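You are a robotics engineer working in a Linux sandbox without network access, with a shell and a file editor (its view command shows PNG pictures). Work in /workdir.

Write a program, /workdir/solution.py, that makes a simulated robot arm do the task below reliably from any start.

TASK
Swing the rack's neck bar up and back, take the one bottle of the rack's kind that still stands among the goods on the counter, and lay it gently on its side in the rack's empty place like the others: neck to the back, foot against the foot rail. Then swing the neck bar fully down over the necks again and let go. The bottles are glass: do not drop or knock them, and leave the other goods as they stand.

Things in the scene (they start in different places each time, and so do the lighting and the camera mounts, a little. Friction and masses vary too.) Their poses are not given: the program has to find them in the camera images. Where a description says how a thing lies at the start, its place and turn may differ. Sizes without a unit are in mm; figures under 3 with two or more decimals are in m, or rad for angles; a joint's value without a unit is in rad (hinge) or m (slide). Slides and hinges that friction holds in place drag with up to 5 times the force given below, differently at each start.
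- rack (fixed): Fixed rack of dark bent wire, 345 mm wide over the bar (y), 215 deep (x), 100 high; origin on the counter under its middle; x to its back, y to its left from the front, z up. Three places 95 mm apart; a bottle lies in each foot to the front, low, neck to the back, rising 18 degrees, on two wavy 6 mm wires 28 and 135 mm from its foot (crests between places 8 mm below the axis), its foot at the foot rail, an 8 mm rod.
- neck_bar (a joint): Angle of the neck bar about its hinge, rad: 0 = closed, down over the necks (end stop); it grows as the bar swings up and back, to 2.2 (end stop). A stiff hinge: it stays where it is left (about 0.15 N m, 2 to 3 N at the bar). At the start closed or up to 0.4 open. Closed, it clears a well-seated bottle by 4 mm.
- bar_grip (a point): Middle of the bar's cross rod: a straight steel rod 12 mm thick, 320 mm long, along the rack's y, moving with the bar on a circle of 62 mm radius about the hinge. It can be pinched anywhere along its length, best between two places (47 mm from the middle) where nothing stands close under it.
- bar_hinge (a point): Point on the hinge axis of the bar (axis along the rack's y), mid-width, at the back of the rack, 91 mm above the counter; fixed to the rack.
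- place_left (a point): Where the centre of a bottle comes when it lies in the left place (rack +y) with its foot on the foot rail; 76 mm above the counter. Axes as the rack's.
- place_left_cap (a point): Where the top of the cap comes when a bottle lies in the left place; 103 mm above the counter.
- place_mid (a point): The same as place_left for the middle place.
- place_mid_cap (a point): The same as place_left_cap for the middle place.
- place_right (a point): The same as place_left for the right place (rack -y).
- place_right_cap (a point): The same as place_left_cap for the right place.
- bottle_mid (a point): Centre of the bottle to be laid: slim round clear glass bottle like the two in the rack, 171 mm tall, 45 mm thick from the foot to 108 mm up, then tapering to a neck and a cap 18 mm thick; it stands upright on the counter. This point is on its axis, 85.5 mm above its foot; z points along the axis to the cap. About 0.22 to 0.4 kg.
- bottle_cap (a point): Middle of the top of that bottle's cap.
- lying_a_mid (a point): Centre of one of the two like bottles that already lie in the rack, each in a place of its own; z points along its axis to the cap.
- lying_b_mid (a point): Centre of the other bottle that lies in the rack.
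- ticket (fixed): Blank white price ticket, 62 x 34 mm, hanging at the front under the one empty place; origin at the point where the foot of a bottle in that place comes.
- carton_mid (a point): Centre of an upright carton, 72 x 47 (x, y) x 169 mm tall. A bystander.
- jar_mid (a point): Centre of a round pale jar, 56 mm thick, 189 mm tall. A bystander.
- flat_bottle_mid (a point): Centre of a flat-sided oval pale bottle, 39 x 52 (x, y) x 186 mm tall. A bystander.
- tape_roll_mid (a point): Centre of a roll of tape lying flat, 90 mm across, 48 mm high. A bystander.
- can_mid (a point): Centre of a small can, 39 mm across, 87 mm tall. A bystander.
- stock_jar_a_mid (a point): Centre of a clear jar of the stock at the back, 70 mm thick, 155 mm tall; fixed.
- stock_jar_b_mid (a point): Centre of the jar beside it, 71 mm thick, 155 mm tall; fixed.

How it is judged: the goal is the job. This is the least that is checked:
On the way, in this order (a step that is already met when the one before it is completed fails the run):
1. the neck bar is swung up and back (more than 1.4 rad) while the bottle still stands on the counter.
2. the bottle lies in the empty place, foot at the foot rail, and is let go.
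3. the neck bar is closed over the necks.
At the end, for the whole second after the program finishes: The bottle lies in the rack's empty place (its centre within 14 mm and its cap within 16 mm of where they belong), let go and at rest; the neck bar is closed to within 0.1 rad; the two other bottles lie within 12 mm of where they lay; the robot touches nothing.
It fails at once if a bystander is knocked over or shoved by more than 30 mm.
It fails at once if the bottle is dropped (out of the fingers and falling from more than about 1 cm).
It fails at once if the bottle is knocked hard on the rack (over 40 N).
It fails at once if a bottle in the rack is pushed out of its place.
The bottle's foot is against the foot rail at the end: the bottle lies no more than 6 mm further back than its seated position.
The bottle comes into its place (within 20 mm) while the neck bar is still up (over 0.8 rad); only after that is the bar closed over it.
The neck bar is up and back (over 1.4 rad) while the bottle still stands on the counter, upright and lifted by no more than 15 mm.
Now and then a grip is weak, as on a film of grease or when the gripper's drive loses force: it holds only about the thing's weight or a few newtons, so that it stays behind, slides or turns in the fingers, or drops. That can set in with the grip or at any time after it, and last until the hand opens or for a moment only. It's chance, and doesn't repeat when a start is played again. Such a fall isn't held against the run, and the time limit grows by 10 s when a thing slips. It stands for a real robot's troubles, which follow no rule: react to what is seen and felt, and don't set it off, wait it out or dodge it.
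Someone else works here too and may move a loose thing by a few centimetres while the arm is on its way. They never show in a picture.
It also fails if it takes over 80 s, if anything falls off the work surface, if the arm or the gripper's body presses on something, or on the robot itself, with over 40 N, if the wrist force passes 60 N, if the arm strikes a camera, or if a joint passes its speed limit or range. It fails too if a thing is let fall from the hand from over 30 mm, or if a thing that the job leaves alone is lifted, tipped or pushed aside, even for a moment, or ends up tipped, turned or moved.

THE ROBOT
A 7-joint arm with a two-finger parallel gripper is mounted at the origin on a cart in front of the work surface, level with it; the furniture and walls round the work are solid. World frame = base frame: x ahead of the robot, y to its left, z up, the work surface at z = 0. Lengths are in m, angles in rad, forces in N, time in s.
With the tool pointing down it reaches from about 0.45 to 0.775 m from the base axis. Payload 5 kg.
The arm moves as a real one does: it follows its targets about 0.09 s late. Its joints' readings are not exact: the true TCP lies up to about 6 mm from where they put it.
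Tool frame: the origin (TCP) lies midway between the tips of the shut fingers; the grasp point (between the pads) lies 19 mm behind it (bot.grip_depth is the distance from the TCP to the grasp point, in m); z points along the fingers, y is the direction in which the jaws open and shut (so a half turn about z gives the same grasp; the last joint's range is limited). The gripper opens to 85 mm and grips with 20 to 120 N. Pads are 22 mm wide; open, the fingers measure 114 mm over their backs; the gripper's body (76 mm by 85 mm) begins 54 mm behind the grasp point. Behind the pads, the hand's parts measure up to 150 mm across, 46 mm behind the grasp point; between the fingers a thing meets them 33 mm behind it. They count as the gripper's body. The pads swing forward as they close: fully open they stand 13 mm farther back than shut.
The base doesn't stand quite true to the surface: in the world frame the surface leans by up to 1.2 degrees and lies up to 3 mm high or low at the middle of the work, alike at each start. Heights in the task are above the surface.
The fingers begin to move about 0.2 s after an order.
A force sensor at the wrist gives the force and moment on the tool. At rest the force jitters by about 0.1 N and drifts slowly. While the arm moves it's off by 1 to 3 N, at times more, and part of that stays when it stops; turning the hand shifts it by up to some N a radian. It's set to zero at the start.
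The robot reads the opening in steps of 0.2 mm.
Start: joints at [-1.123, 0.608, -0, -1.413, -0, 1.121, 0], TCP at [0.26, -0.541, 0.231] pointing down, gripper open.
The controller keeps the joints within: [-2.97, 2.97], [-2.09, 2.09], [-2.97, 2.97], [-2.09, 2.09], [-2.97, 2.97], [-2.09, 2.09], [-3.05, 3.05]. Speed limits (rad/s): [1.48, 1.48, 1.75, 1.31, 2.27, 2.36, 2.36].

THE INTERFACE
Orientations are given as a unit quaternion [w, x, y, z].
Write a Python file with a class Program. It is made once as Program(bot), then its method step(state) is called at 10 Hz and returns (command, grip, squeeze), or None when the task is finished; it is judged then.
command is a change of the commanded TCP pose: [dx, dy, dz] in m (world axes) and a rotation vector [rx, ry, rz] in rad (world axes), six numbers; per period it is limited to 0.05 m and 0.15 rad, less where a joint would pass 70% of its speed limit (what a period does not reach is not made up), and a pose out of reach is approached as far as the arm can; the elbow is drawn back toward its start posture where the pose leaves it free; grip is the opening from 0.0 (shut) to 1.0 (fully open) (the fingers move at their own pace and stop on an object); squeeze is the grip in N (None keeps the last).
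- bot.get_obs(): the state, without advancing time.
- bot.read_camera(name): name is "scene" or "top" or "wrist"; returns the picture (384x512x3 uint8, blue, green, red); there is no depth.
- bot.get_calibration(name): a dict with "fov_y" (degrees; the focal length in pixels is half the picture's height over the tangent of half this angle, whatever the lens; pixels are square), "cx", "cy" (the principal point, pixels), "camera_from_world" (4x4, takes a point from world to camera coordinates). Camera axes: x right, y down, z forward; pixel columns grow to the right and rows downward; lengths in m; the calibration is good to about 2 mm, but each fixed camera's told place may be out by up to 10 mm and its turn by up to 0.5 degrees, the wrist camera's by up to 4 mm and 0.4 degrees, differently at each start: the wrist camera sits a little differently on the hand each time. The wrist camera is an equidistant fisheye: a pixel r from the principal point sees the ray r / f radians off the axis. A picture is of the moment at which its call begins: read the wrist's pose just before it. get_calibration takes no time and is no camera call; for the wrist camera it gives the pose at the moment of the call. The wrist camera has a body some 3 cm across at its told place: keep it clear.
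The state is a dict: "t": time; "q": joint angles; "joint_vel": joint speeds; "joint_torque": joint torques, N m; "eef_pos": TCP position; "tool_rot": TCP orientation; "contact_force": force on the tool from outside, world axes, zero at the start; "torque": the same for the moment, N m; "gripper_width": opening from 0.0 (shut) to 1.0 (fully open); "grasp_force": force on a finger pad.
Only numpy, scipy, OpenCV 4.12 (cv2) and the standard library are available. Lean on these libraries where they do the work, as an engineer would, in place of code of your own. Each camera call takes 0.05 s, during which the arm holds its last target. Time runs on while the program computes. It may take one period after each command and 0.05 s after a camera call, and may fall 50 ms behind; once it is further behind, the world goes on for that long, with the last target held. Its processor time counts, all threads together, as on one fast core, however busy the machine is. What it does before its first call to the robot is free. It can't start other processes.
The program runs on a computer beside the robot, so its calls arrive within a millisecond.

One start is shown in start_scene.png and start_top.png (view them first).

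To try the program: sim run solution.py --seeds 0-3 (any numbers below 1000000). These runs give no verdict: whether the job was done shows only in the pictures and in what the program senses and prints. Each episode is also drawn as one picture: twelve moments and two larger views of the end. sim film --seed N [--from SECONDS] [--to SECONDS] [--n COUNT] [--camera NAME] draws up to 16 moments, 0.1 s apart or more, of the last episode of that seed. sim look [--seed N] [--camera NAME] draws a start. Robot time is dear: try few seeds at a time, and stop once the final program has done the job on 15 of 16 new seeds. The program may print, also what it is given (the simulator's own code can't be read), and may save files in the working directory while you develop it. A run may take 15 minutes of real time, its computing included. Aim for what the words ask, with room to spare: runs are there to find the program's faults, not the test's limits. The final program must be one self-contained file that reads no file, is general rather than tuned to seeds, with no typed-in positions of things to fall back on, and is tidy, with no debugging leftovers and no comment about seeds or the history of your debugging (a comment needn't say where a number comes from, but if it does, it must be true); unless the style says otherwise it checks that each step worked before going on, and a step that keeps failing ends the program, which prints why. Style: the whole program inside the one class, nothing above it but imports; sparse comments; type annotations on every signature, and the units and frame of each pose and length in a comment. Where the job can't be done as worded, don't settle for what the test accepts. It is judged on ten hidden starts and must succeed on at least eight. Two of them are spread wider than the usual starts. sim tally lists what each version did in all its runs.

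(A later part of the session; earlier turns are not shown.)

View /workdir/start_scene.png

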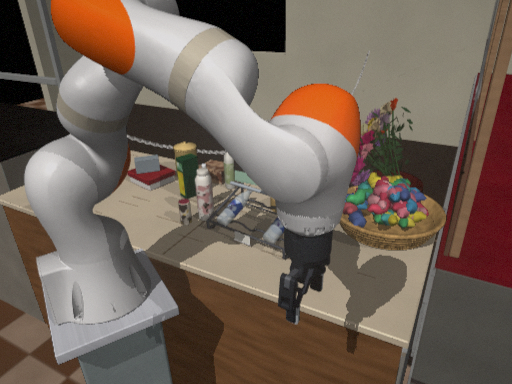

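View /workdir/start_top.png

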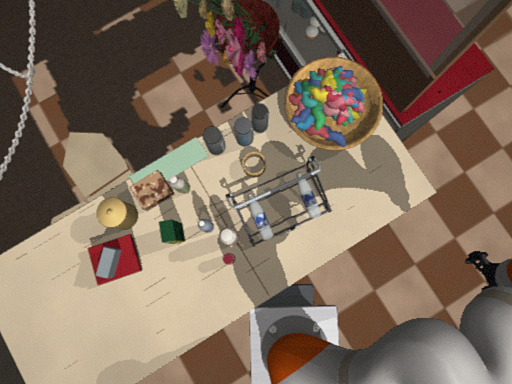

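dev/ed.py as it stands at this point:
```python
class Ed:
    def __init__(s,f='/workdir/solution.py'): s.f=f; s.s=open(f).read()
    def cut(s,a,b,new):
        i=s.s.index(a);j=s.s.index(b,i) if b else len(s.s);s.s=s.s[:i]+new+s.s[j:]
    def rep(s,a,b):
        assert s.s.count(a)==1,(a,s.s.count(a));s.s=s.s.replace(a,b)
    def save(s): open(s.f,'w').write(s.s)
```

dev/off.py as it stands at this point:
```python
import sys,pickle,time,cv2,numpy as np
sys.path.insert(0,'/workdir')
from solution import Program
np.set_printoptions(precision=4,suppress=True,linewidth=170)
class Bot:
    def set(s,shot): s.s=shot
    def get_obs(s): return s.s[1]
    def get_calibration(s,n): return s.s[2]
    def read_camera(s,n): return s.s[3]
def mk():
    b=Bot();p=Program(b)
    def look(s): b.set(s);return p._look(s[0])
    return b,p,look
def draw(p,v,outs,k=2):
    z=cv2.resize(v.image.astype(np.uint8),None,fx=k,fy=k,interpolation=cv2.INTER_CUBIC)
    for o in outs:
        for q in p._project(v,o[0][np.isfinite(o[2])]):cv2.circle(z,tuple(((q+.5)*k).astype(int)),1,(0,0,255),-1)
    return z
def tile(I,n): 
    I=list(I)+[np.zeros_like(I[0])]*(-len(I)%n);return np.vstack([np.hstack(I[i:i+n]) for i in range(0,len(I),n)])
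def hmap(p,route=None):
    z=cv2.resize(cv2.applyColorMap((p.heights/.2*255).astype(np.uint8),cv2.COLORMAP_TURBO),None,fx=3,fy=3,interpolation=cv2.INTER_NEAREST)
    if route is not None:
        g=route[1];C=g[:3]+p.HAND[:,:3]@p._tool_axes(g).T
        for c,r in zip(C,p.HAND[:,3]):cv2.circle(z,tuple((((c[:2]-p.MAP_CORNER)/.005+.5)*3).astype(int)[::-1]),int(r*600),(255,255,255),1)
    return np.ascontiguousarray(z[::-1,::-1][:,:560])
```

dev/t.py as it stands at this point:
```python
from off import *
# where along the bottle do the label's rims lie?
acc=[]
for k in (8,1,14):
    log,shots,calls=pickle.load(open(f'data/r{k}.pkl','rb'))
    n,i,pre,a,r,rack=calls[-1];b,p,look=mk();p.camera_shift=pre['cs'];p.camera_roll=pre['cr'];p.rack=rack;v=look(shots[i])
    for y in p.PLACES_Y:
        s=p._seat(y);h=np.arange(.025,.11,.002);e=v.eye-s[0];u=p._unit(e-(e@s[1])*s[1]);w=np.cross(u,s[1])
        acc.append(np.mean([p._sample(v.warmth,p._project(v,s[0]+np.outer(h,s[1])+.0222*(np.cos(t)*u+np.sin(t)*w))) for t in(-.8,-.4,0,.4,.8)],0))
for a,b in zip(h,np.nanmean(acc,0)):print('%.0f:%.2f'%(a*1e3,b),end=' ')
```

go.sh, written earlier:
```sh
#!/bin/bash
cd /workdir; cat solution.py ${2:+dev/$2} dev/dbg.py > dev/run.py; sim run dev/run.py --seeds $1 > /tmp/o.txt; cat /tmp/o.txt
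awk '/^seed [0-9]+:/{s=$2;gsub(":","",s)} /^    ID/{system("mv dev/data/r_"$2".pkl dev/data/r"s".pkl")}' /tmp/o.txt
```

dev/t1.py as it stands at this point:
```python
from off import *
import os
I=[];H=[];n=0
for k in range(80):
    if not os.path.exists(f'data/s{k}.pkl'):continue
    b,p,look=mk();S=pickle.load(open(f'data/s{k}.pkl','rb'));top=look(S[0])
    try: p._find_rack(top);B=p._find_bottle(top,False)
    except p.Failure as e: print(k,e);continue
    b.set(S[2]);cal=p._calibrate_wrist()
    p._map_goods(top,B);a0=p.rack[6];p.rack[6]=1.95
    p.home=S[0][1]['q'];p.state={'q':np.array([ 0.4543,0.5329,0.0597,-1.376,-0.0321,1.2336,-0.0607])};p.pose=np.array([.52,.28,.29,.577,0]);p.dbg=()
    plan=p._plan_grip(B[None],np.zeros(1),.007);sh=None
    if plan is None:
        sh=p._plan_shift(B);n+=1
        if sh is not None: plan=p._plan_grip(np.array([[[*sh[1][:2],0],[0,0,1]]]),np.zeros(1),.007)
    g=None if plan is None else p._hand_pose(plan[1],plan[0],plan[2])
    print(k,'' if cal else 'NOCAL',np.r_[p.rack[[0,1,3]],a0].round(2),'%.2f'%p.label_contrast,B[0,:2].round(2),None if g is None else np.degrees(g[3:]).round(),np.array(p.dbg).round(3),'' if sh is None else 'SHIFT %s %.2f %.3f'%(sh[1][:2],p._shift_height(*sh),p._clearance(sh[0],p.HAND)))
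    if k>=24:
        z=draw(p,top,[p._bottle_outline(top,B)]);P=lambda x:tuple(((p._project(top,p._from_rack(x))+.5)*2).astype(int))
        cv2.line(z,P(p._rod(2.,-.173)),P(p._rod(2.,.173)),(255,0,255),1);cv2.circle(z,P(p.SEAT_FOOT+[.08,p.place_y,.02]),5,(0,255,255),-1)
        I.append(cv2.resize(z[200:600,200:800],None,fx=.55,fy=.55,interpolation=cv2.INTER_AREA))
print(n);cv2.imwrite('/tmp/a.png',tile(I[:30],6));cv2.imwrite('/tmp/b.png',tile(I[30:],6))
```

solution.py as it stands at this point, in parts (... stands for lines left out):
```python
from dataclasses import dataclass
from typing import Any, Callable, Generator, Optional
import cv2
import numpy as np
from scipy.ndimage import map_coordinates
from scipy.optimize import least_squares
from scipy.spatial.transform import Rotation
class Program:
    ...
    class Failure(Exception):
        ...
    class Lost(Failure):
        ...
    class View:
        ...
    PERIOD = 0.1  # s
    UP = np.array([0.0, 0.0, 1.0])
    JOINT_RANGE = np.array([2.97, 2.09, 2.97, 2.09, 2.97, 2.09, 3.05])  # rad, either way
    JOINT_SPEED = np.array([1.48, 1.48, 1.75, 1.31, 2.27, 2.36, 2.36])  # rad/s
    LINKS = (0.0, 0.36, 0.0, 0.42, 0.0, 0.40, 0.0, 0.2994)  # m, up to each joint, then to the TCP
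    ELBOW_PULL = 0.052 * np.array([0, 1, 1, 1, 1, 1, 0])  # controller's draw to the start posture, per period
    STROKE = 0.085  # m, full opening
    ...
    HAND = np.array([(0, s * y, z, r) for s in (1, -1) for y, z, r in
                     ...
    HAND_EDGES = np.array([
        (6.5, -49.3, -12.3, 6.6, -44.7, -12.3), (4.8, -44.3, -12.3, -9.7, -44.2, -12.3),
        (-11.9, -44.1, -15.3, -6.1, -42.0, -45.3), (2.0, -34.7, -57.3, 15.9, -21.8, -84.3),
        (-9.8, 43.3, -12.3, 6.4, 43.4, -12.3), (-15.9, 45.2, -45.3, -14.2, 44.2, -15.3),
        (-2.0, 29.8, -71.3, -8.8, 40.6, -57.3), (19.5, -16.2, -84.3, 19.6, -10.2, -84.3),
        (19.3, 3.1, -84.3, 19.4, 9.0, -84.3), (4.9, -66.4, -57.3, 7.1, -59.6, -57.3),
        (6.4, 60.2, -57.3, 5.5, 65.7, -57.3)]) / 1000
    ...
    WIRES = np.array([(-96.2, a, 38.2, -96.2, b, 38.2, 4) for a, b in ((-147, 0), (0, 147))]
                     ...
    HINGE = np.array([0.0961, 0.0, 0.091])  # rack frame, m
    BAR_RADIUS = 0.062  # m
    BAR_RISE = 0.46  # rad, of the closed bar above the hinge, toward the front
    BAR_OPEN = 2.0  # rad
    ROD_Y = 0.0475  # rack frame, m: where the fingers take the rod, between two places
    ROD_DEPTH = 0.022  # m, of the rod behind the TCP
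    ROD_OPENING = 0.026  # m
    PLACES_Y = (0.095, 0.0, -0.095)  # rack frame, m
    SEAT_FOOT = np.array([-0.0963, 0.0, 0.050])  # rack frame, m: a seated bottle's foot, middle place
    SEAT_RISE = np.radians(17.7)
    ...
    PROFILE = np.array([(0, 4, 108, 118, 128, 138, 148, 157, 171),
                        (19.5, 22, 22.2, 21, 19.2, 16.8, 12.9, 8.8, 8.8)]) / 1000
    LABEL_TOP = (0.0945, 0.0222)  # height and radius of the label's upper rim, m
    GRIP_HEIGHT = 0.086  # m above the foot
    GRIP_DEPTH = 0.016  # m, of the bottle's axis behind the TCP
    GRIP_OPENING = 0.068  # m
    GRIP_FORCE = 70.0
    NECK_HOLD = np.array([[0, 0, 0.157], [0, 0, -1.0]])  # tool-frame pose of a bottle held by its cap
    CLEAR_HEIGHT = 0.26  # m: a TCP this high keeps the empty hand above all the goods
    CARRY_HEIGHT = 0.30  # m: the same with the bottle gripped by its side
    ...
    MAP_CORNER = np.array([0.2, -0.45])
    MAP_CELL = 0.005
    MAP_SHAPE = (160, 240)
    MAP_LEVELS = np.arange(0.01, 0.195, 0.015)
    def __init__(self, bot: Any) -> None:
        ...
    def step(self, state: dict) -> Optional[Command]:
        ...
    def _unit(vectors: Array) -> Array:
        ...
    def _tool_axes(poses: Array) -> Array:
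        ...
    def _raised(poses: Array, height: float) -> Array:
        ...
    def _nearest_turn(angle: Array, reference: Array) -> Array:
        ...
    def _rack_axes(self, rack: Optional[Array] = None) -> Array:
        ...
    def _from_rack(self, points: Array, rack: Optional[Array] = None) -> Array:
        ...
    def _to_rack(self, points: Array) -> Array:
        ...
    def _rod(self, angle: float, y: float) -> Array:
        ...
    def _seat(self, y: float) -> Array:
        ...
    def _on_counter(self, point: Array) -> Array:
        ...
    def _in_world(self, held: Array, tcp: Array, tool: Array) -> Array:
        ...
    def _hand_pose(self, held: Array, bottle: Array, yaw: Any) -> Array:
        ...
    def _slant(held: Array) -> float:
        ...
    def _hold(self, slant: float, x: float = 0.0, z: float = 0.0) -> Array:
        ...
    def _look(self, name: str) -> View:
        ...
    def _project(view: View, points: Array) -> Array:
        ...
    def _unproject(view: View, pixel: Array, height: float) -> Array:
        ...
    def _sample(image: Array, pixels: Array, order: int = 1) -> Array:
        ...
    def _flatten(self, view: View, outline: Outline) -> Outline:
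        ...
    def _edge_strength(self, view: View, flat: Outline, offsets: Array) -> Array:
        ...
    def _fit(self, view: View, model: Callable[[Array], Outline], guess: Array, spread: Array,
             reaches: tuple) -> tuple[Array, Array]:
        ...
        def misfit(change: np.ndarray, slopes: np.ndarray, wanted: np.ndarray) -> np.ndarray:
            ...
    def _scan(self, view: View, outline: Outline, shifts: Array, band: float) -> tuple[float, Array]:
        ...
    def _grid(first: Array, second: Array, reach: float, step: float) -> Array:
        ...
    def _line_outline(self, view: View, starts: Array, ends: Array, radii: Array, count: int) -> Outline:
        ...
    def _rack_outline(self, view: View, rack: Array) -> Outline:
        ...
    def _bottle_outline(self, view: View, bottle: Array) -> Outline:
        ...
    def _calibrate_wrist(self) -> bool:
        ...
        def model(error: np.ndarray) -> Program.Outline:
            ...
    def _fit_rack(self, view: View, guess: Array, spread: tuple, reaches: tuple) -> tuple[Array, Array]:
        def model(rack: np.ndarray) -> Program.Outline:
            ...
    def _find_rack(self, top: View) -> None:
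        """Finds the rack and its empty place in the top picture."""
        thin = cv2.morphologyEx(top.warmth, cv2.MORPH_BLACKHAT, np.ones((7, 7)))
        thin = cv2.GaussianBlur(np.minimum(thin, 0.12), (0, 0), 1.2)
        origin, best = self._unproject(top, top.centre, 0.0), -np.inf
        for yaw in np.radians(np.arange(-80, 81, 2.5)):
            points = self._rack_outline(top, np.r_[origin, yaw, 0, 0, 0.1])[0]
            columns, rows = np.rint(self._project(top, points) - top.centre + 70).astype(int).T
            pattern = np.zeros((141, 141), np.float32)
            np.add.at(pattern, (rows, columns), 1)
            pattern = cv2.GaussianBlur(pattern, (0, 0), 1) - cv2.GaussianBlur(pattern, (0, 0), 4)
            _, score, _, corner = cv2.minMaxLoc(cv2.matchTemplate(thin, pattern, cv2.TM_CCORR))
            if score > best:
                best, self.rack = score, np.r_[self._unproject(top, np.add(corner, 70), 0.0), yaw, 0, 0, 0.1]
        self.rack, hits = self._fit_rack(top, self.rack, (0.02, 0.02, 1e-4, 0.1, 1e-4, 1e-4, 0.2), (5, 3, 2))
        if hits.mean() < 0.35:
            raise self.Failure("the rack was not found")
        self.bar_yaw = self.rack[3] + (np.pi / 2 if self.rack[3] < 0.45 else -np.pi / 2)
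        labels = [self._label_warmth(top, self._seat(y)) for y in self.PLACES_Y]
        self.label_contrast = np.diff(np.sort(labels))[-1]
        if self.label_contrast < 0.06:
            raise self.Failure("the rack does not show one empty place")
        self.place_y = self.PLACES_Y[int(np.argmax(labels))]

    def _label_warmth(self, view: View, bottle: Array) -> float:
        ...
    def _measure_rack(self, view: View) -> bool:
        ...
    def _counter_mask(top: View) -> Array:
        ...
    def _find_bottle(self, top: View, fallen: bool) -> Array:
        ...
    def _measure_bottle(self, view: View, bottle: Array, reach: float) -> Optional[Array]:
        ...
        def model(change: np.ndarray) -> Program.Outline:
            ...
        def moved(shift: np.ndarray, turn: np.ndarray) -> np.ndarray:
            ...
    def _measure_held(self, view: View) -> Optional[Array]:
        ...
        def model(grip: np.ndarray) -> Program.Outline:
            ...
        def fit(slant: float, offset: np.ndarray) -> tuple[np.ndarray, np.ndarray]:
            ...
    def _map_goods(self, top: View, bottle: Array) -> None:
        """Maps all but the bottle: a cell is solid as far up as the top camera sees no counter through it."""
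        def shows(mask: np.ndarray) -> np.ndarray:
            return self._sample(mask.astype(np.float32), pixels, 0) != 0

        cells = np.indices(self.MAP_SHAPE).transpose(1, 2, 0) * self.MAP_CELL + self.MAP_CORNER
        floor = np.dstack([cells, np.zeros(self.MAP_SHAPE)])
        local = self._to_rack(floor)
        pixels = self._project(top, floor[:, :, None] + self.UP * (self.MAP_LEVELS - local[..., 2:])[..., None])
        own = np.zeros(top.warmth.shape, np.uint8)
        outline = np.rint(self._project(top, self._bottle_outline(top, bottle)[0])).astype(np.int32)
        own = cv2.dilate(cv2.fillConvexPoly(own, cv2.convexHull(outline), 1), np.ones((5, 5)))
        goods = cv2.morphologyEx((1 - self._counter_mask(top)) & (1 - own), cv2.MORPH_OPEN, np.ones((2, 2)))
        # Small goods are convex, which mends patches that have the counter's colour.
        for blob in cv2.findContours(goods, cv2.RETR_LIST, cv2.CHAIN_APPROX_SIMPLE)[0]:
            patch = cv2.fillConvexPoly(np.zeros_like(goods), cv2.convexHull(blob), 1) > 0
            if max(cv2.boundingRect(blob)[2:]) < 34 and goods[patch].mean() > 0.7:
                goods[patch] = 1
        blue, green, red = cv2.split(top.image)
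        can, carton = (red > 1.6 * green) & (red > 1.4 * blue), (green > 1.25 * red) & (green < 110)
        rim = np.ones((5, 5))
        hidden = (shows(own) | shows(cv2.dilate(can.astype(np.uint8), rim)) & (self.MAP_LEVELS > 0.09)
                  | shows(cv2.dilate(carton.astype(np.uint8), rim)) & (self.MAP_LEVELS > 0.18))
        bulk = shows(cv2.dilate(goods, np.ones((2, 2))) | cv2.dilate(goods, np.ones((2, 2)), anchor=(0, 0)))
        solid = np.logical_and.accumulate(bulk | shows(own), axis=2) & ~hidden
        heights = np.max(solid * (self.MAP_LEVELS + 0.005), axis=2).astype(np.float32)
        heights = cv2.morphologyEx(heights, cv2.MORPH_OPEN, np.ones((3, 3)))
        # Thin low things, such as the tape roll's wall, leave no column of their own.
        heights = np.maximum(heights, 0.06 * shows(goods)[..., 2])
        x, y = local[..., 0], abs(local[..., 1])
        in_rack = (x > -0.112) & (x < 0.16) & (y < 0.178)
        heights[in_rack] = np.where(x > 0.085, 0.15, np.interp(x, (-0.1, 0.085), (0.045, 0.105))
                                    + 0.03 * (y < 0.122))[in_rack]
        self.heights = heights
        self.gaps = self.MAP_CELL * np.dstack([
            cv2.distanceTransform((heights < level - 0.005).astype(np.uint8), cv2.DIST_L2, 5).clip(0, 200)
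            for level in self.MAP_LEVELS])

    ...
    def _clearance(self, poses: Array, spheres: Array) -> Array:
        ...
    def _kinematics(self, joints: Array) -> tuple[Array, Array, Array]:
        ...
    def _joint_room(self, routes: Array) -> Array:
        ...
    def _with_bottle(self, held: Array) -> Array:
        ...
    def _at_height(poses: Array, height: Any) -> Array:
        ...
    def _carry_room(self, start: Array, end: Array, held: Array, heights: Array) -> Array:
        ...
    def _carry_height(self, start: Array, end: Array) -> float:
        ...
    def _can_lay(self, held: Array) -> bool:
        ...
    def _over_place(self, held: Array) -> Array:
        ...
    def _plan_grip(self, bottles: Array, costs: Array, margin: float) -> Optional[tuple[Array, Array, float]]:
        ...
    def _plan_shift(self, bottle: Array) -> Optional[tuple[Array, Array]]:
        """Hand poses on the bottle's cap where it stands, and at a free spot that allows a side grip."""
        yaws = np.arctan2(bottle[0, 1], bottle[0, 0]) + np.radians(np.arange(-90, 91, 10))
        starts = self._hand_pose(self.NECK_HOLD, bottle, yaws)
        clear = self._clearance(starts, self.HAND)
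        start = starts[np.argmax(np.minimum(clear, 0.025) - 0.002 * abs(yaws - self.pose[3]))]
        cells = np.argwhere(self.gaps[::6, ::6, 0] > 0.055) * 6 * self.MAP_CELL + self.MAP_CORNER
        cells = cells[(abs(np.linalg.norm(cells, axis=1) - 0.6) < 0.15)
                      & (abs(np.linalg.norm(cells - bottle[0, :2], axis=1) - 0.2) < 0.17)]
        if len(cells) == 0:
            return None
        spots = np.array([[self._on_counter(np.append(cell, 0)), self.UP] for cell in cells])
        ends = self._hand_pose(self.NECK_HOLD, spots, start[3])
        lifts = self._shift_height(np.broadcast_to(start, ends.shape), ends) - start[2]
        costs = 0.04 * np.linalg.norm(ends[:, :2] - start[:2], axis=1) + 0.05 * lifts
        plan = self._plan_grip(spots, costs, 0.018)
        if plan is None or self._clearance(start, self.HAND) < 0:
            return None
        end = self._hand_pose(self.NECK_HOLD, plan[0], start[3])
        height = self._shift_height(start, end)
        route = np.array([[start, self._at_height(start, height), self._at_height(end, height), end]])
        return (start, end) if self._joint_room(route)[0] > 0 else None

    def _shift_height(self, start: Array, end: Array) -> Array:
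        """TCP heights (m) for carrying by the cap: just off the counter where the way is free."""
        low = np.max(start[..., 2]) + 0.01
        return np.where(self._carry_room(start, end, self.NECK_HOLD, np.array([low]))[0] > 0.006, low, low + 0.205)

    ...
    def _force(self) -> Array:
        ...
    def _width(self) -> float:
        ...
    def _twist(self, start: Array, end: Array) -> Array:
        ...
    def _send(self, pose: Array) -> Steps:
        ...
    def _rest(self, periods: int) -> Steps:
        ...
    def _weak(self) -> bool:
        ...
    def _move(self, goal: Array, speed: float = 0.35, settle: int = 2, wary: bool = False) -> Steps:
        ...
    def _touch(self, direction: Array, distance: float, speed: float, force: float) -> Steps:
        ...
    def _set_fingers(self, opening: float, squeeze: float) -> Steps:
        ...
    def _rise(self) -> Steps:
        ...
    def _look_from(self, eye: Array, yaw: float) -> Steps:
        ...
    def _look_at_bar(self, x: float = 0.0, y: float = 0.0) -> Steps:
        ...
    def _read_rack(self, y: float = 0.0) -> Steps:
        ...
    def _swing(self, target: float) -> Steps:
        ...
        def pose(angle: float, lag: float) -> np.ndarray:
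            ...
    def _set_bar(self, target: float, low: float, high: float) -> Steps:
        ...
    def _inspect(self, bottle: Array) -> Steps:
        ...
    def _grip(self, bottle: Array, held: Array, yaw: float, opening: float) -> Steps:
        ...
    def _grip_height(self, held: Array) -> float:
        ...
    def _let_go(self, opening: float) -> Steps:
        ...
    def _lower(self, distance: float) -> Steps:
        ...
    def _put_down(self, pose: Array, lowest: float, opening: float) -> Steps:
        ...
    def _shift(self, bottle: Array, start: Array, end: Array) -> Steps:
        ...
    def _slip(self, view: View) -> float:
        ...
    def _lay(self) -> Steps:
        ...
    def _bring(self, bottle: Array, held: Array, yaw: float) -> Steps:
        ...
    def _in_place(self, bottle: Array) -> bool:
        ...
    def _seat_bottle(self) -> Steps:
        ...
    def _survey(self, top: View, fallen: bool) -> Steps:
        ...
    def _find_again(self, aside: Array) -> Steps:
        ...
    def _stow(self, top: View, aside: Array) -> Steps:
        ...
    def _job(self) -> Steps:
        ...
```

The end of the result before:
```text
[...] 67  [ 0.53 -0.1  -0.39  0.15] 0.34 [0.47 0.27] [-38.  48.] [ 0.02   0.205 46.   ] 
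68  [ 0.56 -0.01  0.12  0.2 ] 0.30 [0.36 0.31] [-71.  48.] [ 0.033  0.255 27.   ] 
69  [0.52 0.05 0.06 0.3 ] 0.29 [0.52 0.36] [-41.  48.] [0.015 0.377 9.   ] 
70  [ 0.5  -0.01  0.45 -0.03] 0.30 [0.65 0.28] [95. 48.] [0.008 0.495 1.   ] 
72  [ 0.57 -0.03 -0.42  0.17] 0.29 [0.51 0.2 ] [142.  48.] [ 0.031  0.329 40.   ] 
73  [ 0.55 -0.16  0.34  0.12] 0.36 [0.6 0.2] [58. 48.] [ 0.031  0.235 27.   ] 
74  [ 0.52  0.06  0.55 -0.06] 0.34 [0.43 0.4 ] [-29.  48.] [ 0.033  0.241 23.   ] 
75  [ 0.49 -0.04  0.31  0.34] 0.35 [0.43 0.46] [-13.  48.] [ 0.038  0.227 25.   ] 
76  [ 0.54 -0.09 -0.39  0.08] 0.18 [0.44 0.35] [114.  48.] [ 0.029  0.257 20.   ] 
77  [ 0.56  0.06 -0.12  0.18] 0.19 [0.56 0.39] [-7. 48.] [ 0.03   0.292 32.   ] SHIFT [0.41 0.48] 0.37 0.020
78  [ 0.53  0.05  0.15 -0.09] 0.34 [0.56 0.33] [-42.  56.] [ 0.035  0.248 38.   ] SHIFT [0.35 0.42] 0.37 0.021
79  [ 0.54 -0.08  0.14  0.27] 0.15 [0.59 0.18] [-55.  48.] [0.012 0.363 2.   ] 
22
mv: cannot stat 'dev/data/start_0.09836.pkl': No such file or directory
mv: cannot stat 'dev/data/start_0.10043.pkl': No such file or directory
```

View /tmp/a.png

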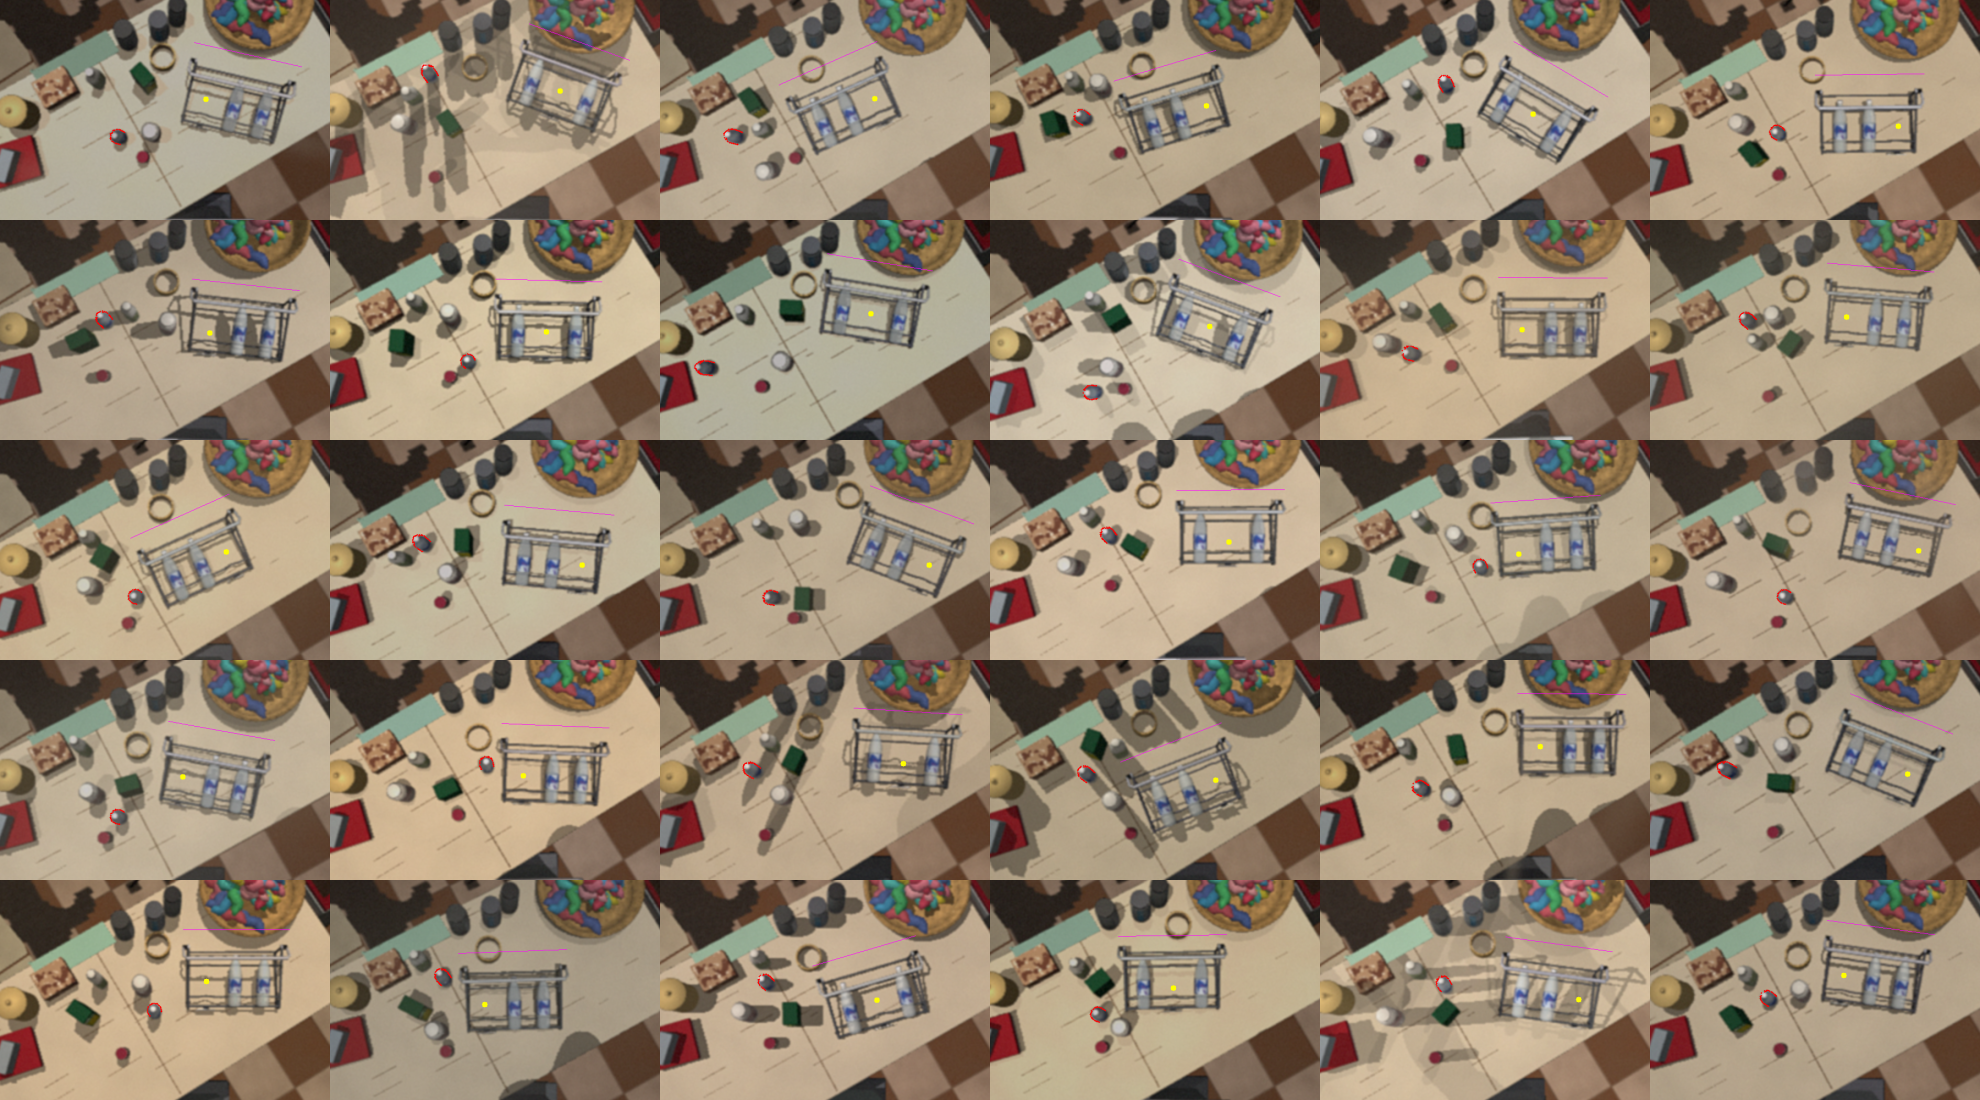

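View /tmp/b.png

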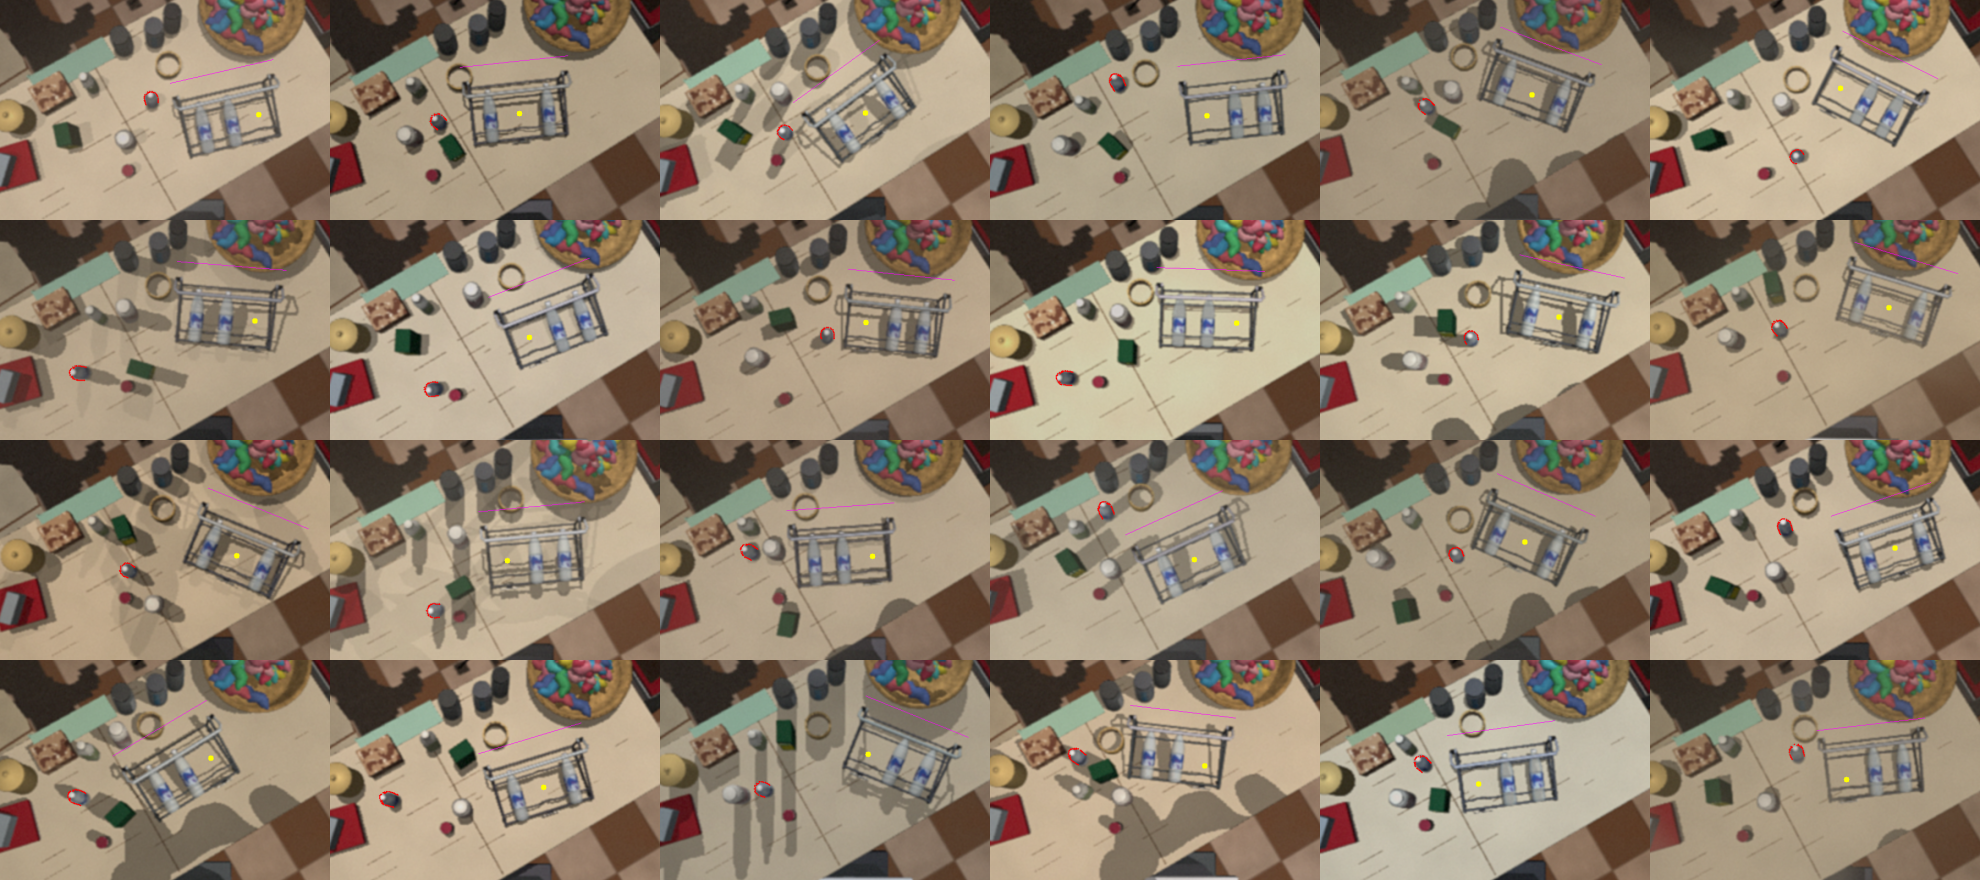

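```bash
cd /workdir/dev; python3 - <<'E'
from ed import Ed
e=Ed();rep,cut=e.rep,e.cut
rep("        if hits.mean() < 0.35:\n            raise self.Failure(\"the rack was not found\")\n","        if hits.mean() < 0.35:\n            raise self.Failure(\"the rack was not found\")\n        self.rack[6] = np.clip(self.rack[6], 0.05, 0.35)\n")
rep("0.05 * lifts","0.15 * lifts");rep("costs, 0.018)","costs, 0.014)")
rep("""        return np.where(self._carry_room(start, end, self.NECK_HOLD, np.array([low]))[0] > 0.006, low, low + 0.205)""","""        at_start = self._clearance(self._at_height(start, low), self._with_bottle(self.NECK_HOLD))
        on_way = self._carry_room(start, end, self.NECK_HOLD, np.array([low]))[0]
        return np.where(on_way > np.clip(at_start - 0.001, 0.001, 0.006), low, low + 0.205)""")
e.save()
E
OMP_NUM_THREADS=1 python3 t1.py | grep -E "SHIFT|None|^[0-9]+$"; cat > t.py <<'E'
from off import *
import os,solution
src=open('../solution.py').read().replace("        x, y = local[..., 0], abs(local[..., 1])\n","        self.raw=(heights.copy(),local)\n        x, y = local[..., 0], abs(local[..., 1])\n");ns={'__name__':'solution'};exec(src,ns);o=[]
for k in range(80):
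    if not os.path.exists(f'data/s{k}.pkl'):continue
    b=Bot();p=ns['Program'](b);S=pickle.load(open(f'data/s{k}.pkl','rb'));b.set(S[0]);top=p._look('top');p._find_rack(top);B=p._find_bottle(top,False);p._map_goods(top,B)
    h,l=p.raw;m=(h>.15)&(l[...,1]>.178)&(l[...,0]>.105)&(l[...,0]<.16)
    if m.any():o.append((round(float(l[m][:,1].min()-.173),3),k))
print(sorted(o)[:12])
E
python3 t.py
```

```bash
cd /workdir/dev; ./go.sh 25,45,43,70,47 2>&1 | grep -vE "calibr|_touch|_plan_shift|drawn"| cut -c1-170; sim tally | tail -2
```

```text
0  [ 0.48 -0.02 -0.42  0.18] 0.33 [0.57 0.31] [-22.  56.] [ 0.031  0.3   35.   ] SHIFT [0.5  0.39] 0.37 0.026
1  [ 0.59 -0.04 -0.09  0.08] 0.34 [0.49 0.32] [122.  56.] [ 0.031  0.218 39.   ] SHIFT [0.44 0.21] 0.17 0.025
4  [0.53 0.07 0.31 0.35] 0.32 [0.47 0.33] [-32.  48.] [ 0.03   0.221 21.   ] SHIFT [0.38 0.42] 0.17 0.026
14  [0.56 0.07 0.72 0.35] 0.33 [0.54 0.34] [119.  48.] [ 0.023  0.17  12.   ] SHIFT [0.38 0.27] 0.17 0.018
15  [ 0.49 -0.09  0.23  0.05] 0.28 [0.56 0.19] [48. 48.] [ 0.03   0.232 19.   ] SHIFT [0.62 0.27] 0.17 0.034
16  [ 0.5  -0.03 -0.03  0.09] 0.35 [0.64 0.3 ] [61. 48.] [0.022 0.241 9.   ] SHIFT [0.59 0.27] 0.37 0.007
23  [ 0.48 -0.02  0.22  0.25] 0.29 [0.35 0.25] [-32.  48.] [ 0.035  0.133 10.   ] SHIFT [0.38 0.42] 0.17 0.050
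24  [ 0.53 -0.08 -0.23  0.1 ] 0.26 [0.41 0.3 ] [-31.  56.] [ 0.043  0.256 31.   ] SHIFT [0.47 0.36] 0.17 0.037
25  [ 0.59 -0.11 -0.33  0.05] 0.29 [0.62 0.33] [101.  48.] [ 0.03   0.273 42.   ] SHIFT [0.59 0.27] 0.37 0.011
30  [ 0.5  -0.11 -0.09  0.25] 0.15 [0.53 0.33] [-54.  48.] [ 0.035  0.161 11.   ] SHIFT [0.44 0.21] 0.17 0.028
35  [ 0.58 -0.08 -0.07  0.2 ] 0.29 [0.55 0.34] [-2. 56.] [ 0.032  0.313 44.   ] SHIFT [0.47 0.48] 0.17 0.030
37  [ 0.5  -0.07 -0.1   0.15] 0.32 [0.55 0.36] [-26.  48.] [ 0.034  0.155 11.   ] SHIFT [0.41 0.42] 0.37 0.028
39  [ 0.55 -0.11 -0.01  0.11] 0.20 [0.56 0.29] [83. 48.] [0.016 0.362 9.   ] SHIFT [0.65 0.27] 0.17 0.041
47  [ 0.56 -0.07 -0.42  0.27] 0.34 [0.53 0.43] [-18.  48.] [ 0.032  0.277 29.   ] SHIFT [0.47 0.42] 0.37 0.006
48  [ 0.58 -0.11 -0.03  0.27] 0.35 [0.47 0.16] [-65.  48.] [ 0.035  0.143 21.   ] SHIFT [0.44 0.15] 0.17 0.044
49  [0.5  0.08 0.06 0.31] 0.32 [0.56 0.31] [-22.  56.] [ 0.03   0.247 32.   ] SHIFT [0.38 0.45] 0.37 0.025
50  [ 0.5  -0.04  0.3   0.05] 0.34 [0.54 0.32] [-38.  48.] [0.034 0.141 9.   ] SHIFT [0.35 0.42] 0.37 0.032
53  [ 0.57 -0.05 -0.12  0.26] 0.34 [0.48 0.29] [-49.  48.] [ 0.033  0.252 34.   ] SHIFT [0.29 0.42] 0.37 0.035
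55  [0.51 0.04 0.09 0.21] 0.34 [0.48 0.3 ] [105.  48.] [0.016 0.321 8.   ] SHIFT [0.5  0.33] 0.17 0.027
58  [ 0.59 -0.06 -0.35  0.05] 0.18 [0.53 0.29] [-24.  56.] [ 0.049  0.266 32.   ] SHIFT [0.5  0.36] 0.17 0.026
77  [ 0.56  0.06 -0.12  0.18] 0.19 [0.56 0.39] [-7. 48.] [ 0.03   0.292 32.   ] SHIFT [0.41 0.48] 0.37 0.020
78  [0.53 0.05 0.15 0.05] 0.34 [0.56 0.33] [-42.  56.] [ 0.035  0.248 38.   ] SHIFT [0.35 0.42] 0.37 0.021
22
[(0.005, 8), (0.005, 31), (0.007, 64), (0.008, 2), (0.008, 75), (0.009, 56), (0.011, 61), (0.015, 32), (0.018, 27), (0.026, 1), (0.029, 37), (0.03, 53)]
```

```text
seed 25: ran (51.42 s, 0.52 s of it while the program computed)
  peaks (forces smoothed over 0.04 s; joint_speed as a share of its limit): {'wrist_N': 17.3, 'joint_speed': 0.62}
  printed:
    3.7 _measure_rack (True, ([ 0.5959, -0.1089,  0.0029, -0.342 , -0.0037, -0.0007,  0.3107]), ([73, 23]))
    3.7-9.4 _swing
    11.0 _measure_rack (True, ([ 0.5968, -0.1072,  0.0044, -0.3425, -0.0064, -0.001 ,  1.9646]), ([93, 23]))
    11.0 _find_bottle [[0.6236 0.3301 0.0032] [0.     0.     1.    ]]
    13.1 _measure_bottle (([0.6331, 0.3356, 0.0044]), ([9.5, 5.5, 1.2]), np.float64(0.95))
    13.1 _plan_grip None
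    13.1 _plan_grip (([0.59  , 0.27  , 0.0032]), 48, 109, ([  0.03  ,   0.2698, 144.    ]))
    14.6 _measure_bottle (([0.6335, 0.3358, 0.0041]), ([ 0.4,  0.2, -0.3]), np.float64(0.91))
    16.0 _measure_bottle (([0.6334, 0.3356, 0.0038]), ([-0.1, -0.1, -0.3]), np.float64(0.85))
    16.7 _measure_bottle (([0.6332, 0.3356, 0.0114]), ([-0.3, -0.2, -0.7]), np.float64(0.81))
    19.0-22.4 _put_down
    13.1-22.4 _shift
    22.4 _plan_grip (([0.59  , 0.27  , 0.0039]), 48, 101, ([ 0.0312,  0.2716, 35.    ]))
    25.6 _measure_bottle (([0.589 , 0.267 , 0.0044]), ([-1. , -3. ,  0.6]), np.float64(0.93))
    26.5 _measure_bottle (([0.5898, 0.2674, 0.0033]), ([ 0.8,  0.4, -1.1]), np.float64(0.94))
    27.9 _measure_held (48.0, ([-0.4, -0.3,  1.5]), ([ 0.85, 58.  ]))
    28.4 _measure_held (47.7, ([-0.3, -0.3,  1.3]), ([ 0.81, 55.  ]))
    29.6 _measure_held (47.7, ([-0.2, -0.4,  1. ]), ([ 0.69, 47.  ]))
    32.9 _measure_held (47.8, ([-0.5, -0.3,  2.2]), ([ 0.6 , 43.  ,  0.61, 44.  ]))
    refit (np.int64(49), array([ 0.0015, -0.0004, -0.0005, -0.0017, -0.0015,  0.0002,  0.    ]))
    34.2 _measure_held (47.6, ([-0.3, -0.3,  1.6]), ([ 0.8, 57. ]))
    22.4-38.4 _bring
    41.3 _measure_rack (True, ([ 0.5967, -0.1074,  0.0043, -0.3419, -0.006 , -0.0019,  1.9636]), ([94, 23]))
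    41.3 _measure_bottle (([ 0.5057, -0.076 ,  0.0538]), ([-0. , -1.1,  0. ]), np.float64(0.9))
    41.3-48.3 _swing
    50.0 _measure_rack (True, ([ 0.5961, -0.1084,  0.0027, -0.3433, -0.0091, -0.0032,  0.0023]), ([102,  19]))
    The bottle lies in the rack and the neck bar is closed.
    ID 0.07197
seed 45: ran (42.54 s, 0.49 s of it while the program computed)
  peaks (forces smoothed over 0.04 s; joint_speed as a share of its limit): {'wrist_N': 18.36, 'joint_speed': 0.65}
  printed:
    4.2 _measure_rack (True, ([ 0.4829,  0.0139,  0.0009,  0.3664, -0.0094, -0.008 ,  0.3329]), ([96, 22]))
    4.2-9.7 _swing
    11.3 _measure_rack (True, ([ 0.4829,  0.0146,  0.0008,  0.3653, -0.0091, -0.0084,  1.9542]), ([113,  25]))
    11.3 _find_bottle [[ 0.525   0.3434 -0.0003] [ 0.      0.      1.    ]]
    13.1 _measure_bottle (([0.5248, 0.3418, 0.    ]), ([-0.2, -1.6,  0.3]), np.float64(1.0))
    13.1 _plan_grip (([0.5248, 0.3418, 0.    ]), 48, -39, ([ 0.0256,  0.3036, 22.    ]))
    16.2 _measure_bottle (([0.5247, 0.3436, 0.0004]), ([-0.1,  1.8,  0.4]), np.float64(0.93))
    17.2 _measure_bottle (([0.5253, 0.3441, 0.0016]), ([0.5, 0.4, 1.1]), np.float64(0.94))
    18.4 _measure_held (47.5, ([-0.2, -1. ,  1.1]), ([ 0.71, 47.  ]))
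    19.0 _measure_held (47.4, ([-0.4, -1. ,  1.4]), ([ 0.69, 43.  ]))
    20.4 _measure_held (46.6, ([ 0.7, -1.8, -0.5]), ([ 0.54, 34.  ,  0.56, 35.  ]))
    23.3 _measure_held (46.7, ([-1.4, -1.7,  2.6]), ([ 0.65, 42.  ]))
    refit (np.int64(57), array([-0.0016,  0.0014,  0.0006, -0.0002,  0.0014, -0.0005,  0.    ]))
    25.0 _measure_held (46.3, ([-1., -1.,  3.]), ([ 0.65, 37.  ]))
    13.1-29.0 _bring
    31.9 _measure_rack (True, ([ 0.483 ,  0.014 ,  0.0006,  0.3663, -0.0098, -0.0091,  1.9581]), ([73, 22]))
    31.9 _measure_bottle (([ 0.4267, -0.1081,  0.052 ]), ([0.2, 0.8, 1.5]), np.float64(0.79))
    31.9-39.3 _swing
    41.1 _measure_rack (True, ([ 0.4828,  0.0154,  0.0006,  0.3653, -0.0145, -0.009 ,  0.0043]), ([103,  21]))
    The bottle lies in the rack and the neck bar is closed.
    ID 0.09369
seed 43: ran (43.27 s, 0.62 s of it while the program computed)
  peaks (forces smoothed over 0.04 s; joint_speed as a share of its limit): {'wrist_N': 17.75, 'joint_speed': 0.61}
  printed:
    3.9 _measure_rack (True, ([ 0.5033, -0.0621,  0.0007, -0.0636, -0.0116, -0.0017,  0.3687]), ([101,  22]))
    3.9-9.4 _swing
    11.0 _measure_rack (True, ([ 0.5037, -0.0612,  0.0011, -0.0641, -0.0143, -0.0028,  1.9709]), ([97, 25]))
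    11.0 _find_bottle [[0.5316 0.1547 0.0005] [0.     0.     1.    ]]
    12.7 _measure_bottle (([0.5307, 0.1545, 0.0016]), ([-0.8, -0.2,  1. ]), np.float64(0.95))
    12.7 _plan_grip (([0.5307, 0.1545, 0.0016]), 48, -116, ([0.0099, 0.1767, 1.    ]))
    16.6 _measure_bottle (([0.5326, 0.1555, 0.0014]), ([ 1.9,  1. , -0.2]), np.float64(0.98))
    17.5 _measure_bottle (([0.5332, 0.1555, 0.0014]), ([ 0.6, -0. ,  0. ]), np.float64(0.94))
    18.8 _measure_held (47.4, ([ 0.1, -0.6, -0.1]), ([ 0.48, 30.  ,  0.48, 30.  ]))
    19.2 _measure_held (48.0, ([-1.3, -0.6,  0.7]), ([ 0.47, 27.  ,  0.47, 28.  ]))
    20.6 _measure_held (47.5, ([-2.1, -0.2,  2.2]), ([ 0.69, 41.  ]))
    24.0 _measure_held (47.7, ([-1.6, -0. ,  1.3]), ([ 0.53, 33.  ,  0.52, 32.  ]))
    refit (np.int64(41), array([-0.0002, -0.0001,  0.0013, -0.0003,  0.0004, -0.0025,  0.    ]))
    25.5 _measure_held (47.3, ([-1.8, -0.1,  1.8]), ([ 0.67, 41.  ]))
    12.7-29.7 _bring
    32.6 _measure_rack (True, ([ 0.504 , -0.0617,  0.0015, -0.0645, -0.0168, -0.0008,  1.9735]), ([89, 26]))
    32.6 _measure_bottle (([0.4136, 0.0394, 0.0511]), ([0.4, 0. , 1.4]), np.float64(0.79))
    32.6-40.1 _swing
    41.9 _measure_rack (True, ([ 0.5035, -0.0611,  0.0005, -0.0648, -0.0148, -0.0036, -0.0013]), ([97, 20]))
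    The bottle lies in the rack and the neck bar is closed.
    ID 0.11469
seed 70: ran (54.78 s, 0.57 s of it while the program computed)
  peaks (forces smoothed over 0.04 s; joint_speed as a share of its limit): {'wrist_N': 17.31, 'joint_speed': 0.67}; upsets: ['bottle was moved 34 mm at 8.0 s']
  printed:
    3.3 _measure_rack (True, ([ 0.5043, -0.0207,  0.0014,  0.4512, -0.0026, -0.0063,  0.0523]), ([93, 17]))
    3.3-9.4 _swing
    10.9 _measure_rack (True, ([ 0.5042, -0.0201,  0.0022,  0.4505, -0.0073, -0.007 ,  1.9997]), ([97, 25]))
    10.9 _find_bottle [[0.6464 0.2686 0.0025] [0.     0.     1.    ]]
    13.1 _measure_bottle (([0.6113, 0.2705, 0.0021]), ([-35. ,   1.9,  -0.4]), np.float64(1.0))
    13.1 _plan_grip None
    13.1 _plan_grip (([ 0.41  ,  0.48  , -0.0003]), 48, 13, ([ 0.034 ,  0.1739, 54.    ]))
    15.0 _measure_bottle (([0.612 , 0.2696, 0.0022]), ([ 0.7, -0.8,  0.1]), np.float64(0.98))
    16.4 _measure_bottle (([0.6123, 0.2704, 0.0037]), ([0.3, 0.7, 1.5]), np.float64(0.82))
    17.1 _measure_bottle (([0.6118, 0.2701, 0.0105]), ([-0.2,  0.5,  0.3]), np.float64(0.81))
    20.8-24.1 _put_down
    13.1-24.1 _shift
    24.1 _plan_grip (([ 0.41  ,  0.48  , -0.0006]), 48, 5, ([ 0.0324,  0.1958, 21.    ]))
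    27.6 _measure_bottle (([ 0.4084,  0.4809, -0.0019]), ([-1.6,  0.9, -1.3]), np.float64(0.96))
    28.5 _measure_bottle (([ 0.4088,  0.4808, -0.0016]), ([ 0.4, -0.1,  0.3]), np.float64(0.85))
    29.8 _measure_held (47.9, ([ 0. , -0.7,  1.2]), ([ 0.55, 42.  ,  0.55, 42.  ]))
    30.4 _measure_held (47.6, ([ 0.2, -0.8,  0.9]), ([ 0.54, 41.  ,  0.53, 40.  ]))
    32.0 _measure_held (47.5, ([ 0.2, -0.8,  1. ]), ([ 0.62, 45.  ]))
    34.9 _measure_held (47.4, ([ 0.1, -0.7,  1.1]), ([ 0.6, 45. ]))
    refit (np.int64(63), array([-0.0006, -0.    , -0.    , -0.0009,  0.0018, -0.0009,  0.    ]))
    36.6 _measure_held (47.5, ([ 0.1, -0.7,  1.1]), ([ 0.63, 46.  ]))
    24.1-40.6 _bring
    43.5 _measure_rack (True, ([ 0.504 , -0.0194,  0.002 ,  0.45  , -0.0072, -0.0066,  2.0009]), ([92, 25]))
    43.5 _measure_bottle (([ 0.4166, -0.0616,  0.0512]), ([-0.2, -0.4, -0.1]), np.float64(0.85))
    43.5-51.5 _swing
    53.4 _measure_rack (True, ([ 0.5043, -0.0201,  0.0015,  0.451 , -0.0073, -0.0037, -0.0044]), ([87, 15]))
    The bottle lies in the rack and the neck bar is closed.
    ID 0.07740
seed 47: ran (52.14 s, 0.54 s of it while the program computed)
  peaks (forces smoothed over 0.04 s; joint_speed as a share of its limit): {'wrist_N': 17.53, 'joint_speed': 0.64}
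  printed:
    3.6 _measure_rack (True, ([ 0.5458, -0.0847,  0.0009, -0.4185, -0.0173, -0.0037,  0.2754]), ([108,  20]))
    3.6-9.2 _swing
    10.8 _measure_rack (True, ([ 0.5459, -0.0848,  0.0012, -0.4207, -0.0198, -0.0003,  1.9826]), ([104,  25]))
    10.8 _find_bottle [[ 0.5259  0.423  -0.0035] [ 0.      0.      1.    ]]
    13.2 _measure_bottle (([ 0.5222,  0.4185, -0.003 ]), ([-3.7, -4.6,  0.5]), np.float64(1.0))
    13.2 _plan_grip None
    13.2 _plan_grip (([ 0.44  ,  0.45  , -0.0051]), 48, -14, ([ 0.0369,  0.2324, 82.    ]))
    14.7 _measure_bottle (([ 0.5223,  0.4192, -0.0012]), ([0.1, 0.7, 1.8]), np.float64(0.98))
    16.0 _measure_bottle (([ 0.5229,  0.4194, -0.0003]), ([0.6, 0.2, 0.9]), np.float64(0.93))
    16.8 _measure_bottle (([0.5231, 0.4189, 0.0071]), ([ 0.8, -0.3,  0.3]), np.float64(0.95))
    19.0-22.2 _put_down
    13.2-22.2 _shift
    22.2 _plan_grip (([ 0.44  ,  0.45  , -0.0017]), 48, -14, ([ 0.0385,  0.2324, 24.    ]))
    25.5 _measure_bottle (([ 0.4405,  0.4509, -0.0021]), ([ 0.5,  0.9, -0.3]), np.float64(0.8))
    26.5 _measure_bottle (([ 0.4415,  0.4515, -0.0024]), ([ 1. ,  0.6, -0.4]), np.float64(0.95))
    27.8 _measure_held (47.6, ([ 0.2, -0.7,  0.8]), ([ 0.78, 53.  ]))
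    28.4 _measure_held (47.4, ([ 0.2, -0.8,  0.7]), ([ 0.75, 51.  ]))
    29.8 _measure_held (47.5, ([ 0.2, -0.8,  0.8]), ([ 0.63, 42.  ]))
    32.8 _measure_held (48.4, ([-0.7, -2.4, -0.8]), ([ 0.58, 44.  ,  0.58, 45.  ]))
    refit (np.int64(56), array([-0.0024,  0.0047,  0.0004,  0.0017,  0.0109, -0.0007,  0.    ]))
    34.5 _measure_held (46.8, ([ 0.9, -0.8, -0.8]), ([ 0.56, 35.  ,  0.6 , 37.  ]))
    22.2-38.4 _bring
    41.3 _measure_rack (True, ([ 0.5457, -0.0849,  0.0007, -0.4198, -0.0154, -0.0027,  1.9715]), ([78, 22]))
    41.3 _measure_bottle (([ 0.4212, -0.131 ,  0.0554]), ([2.8, 0.9, 5.9]), np.float64(0.8))
    41.3-48.9 _swing
    50.7 _measure_rack (True, ([ 0.5459, -0.0839,  0.0009, -0.4196, -0.018 , -0.0046, -0.0037]), ([91, 21]))
    The bottle lies in the rack and the neck bar is closed.
    ID 0.13790
5 run
version 8, dev/run.py: 5 runs, on seeds 25,43,45,47,70; peak wrist force 18 N, highest fall 1 mm, largest shift of a thing to be left alone 0 mm
The program as it stands hasn't run.
```

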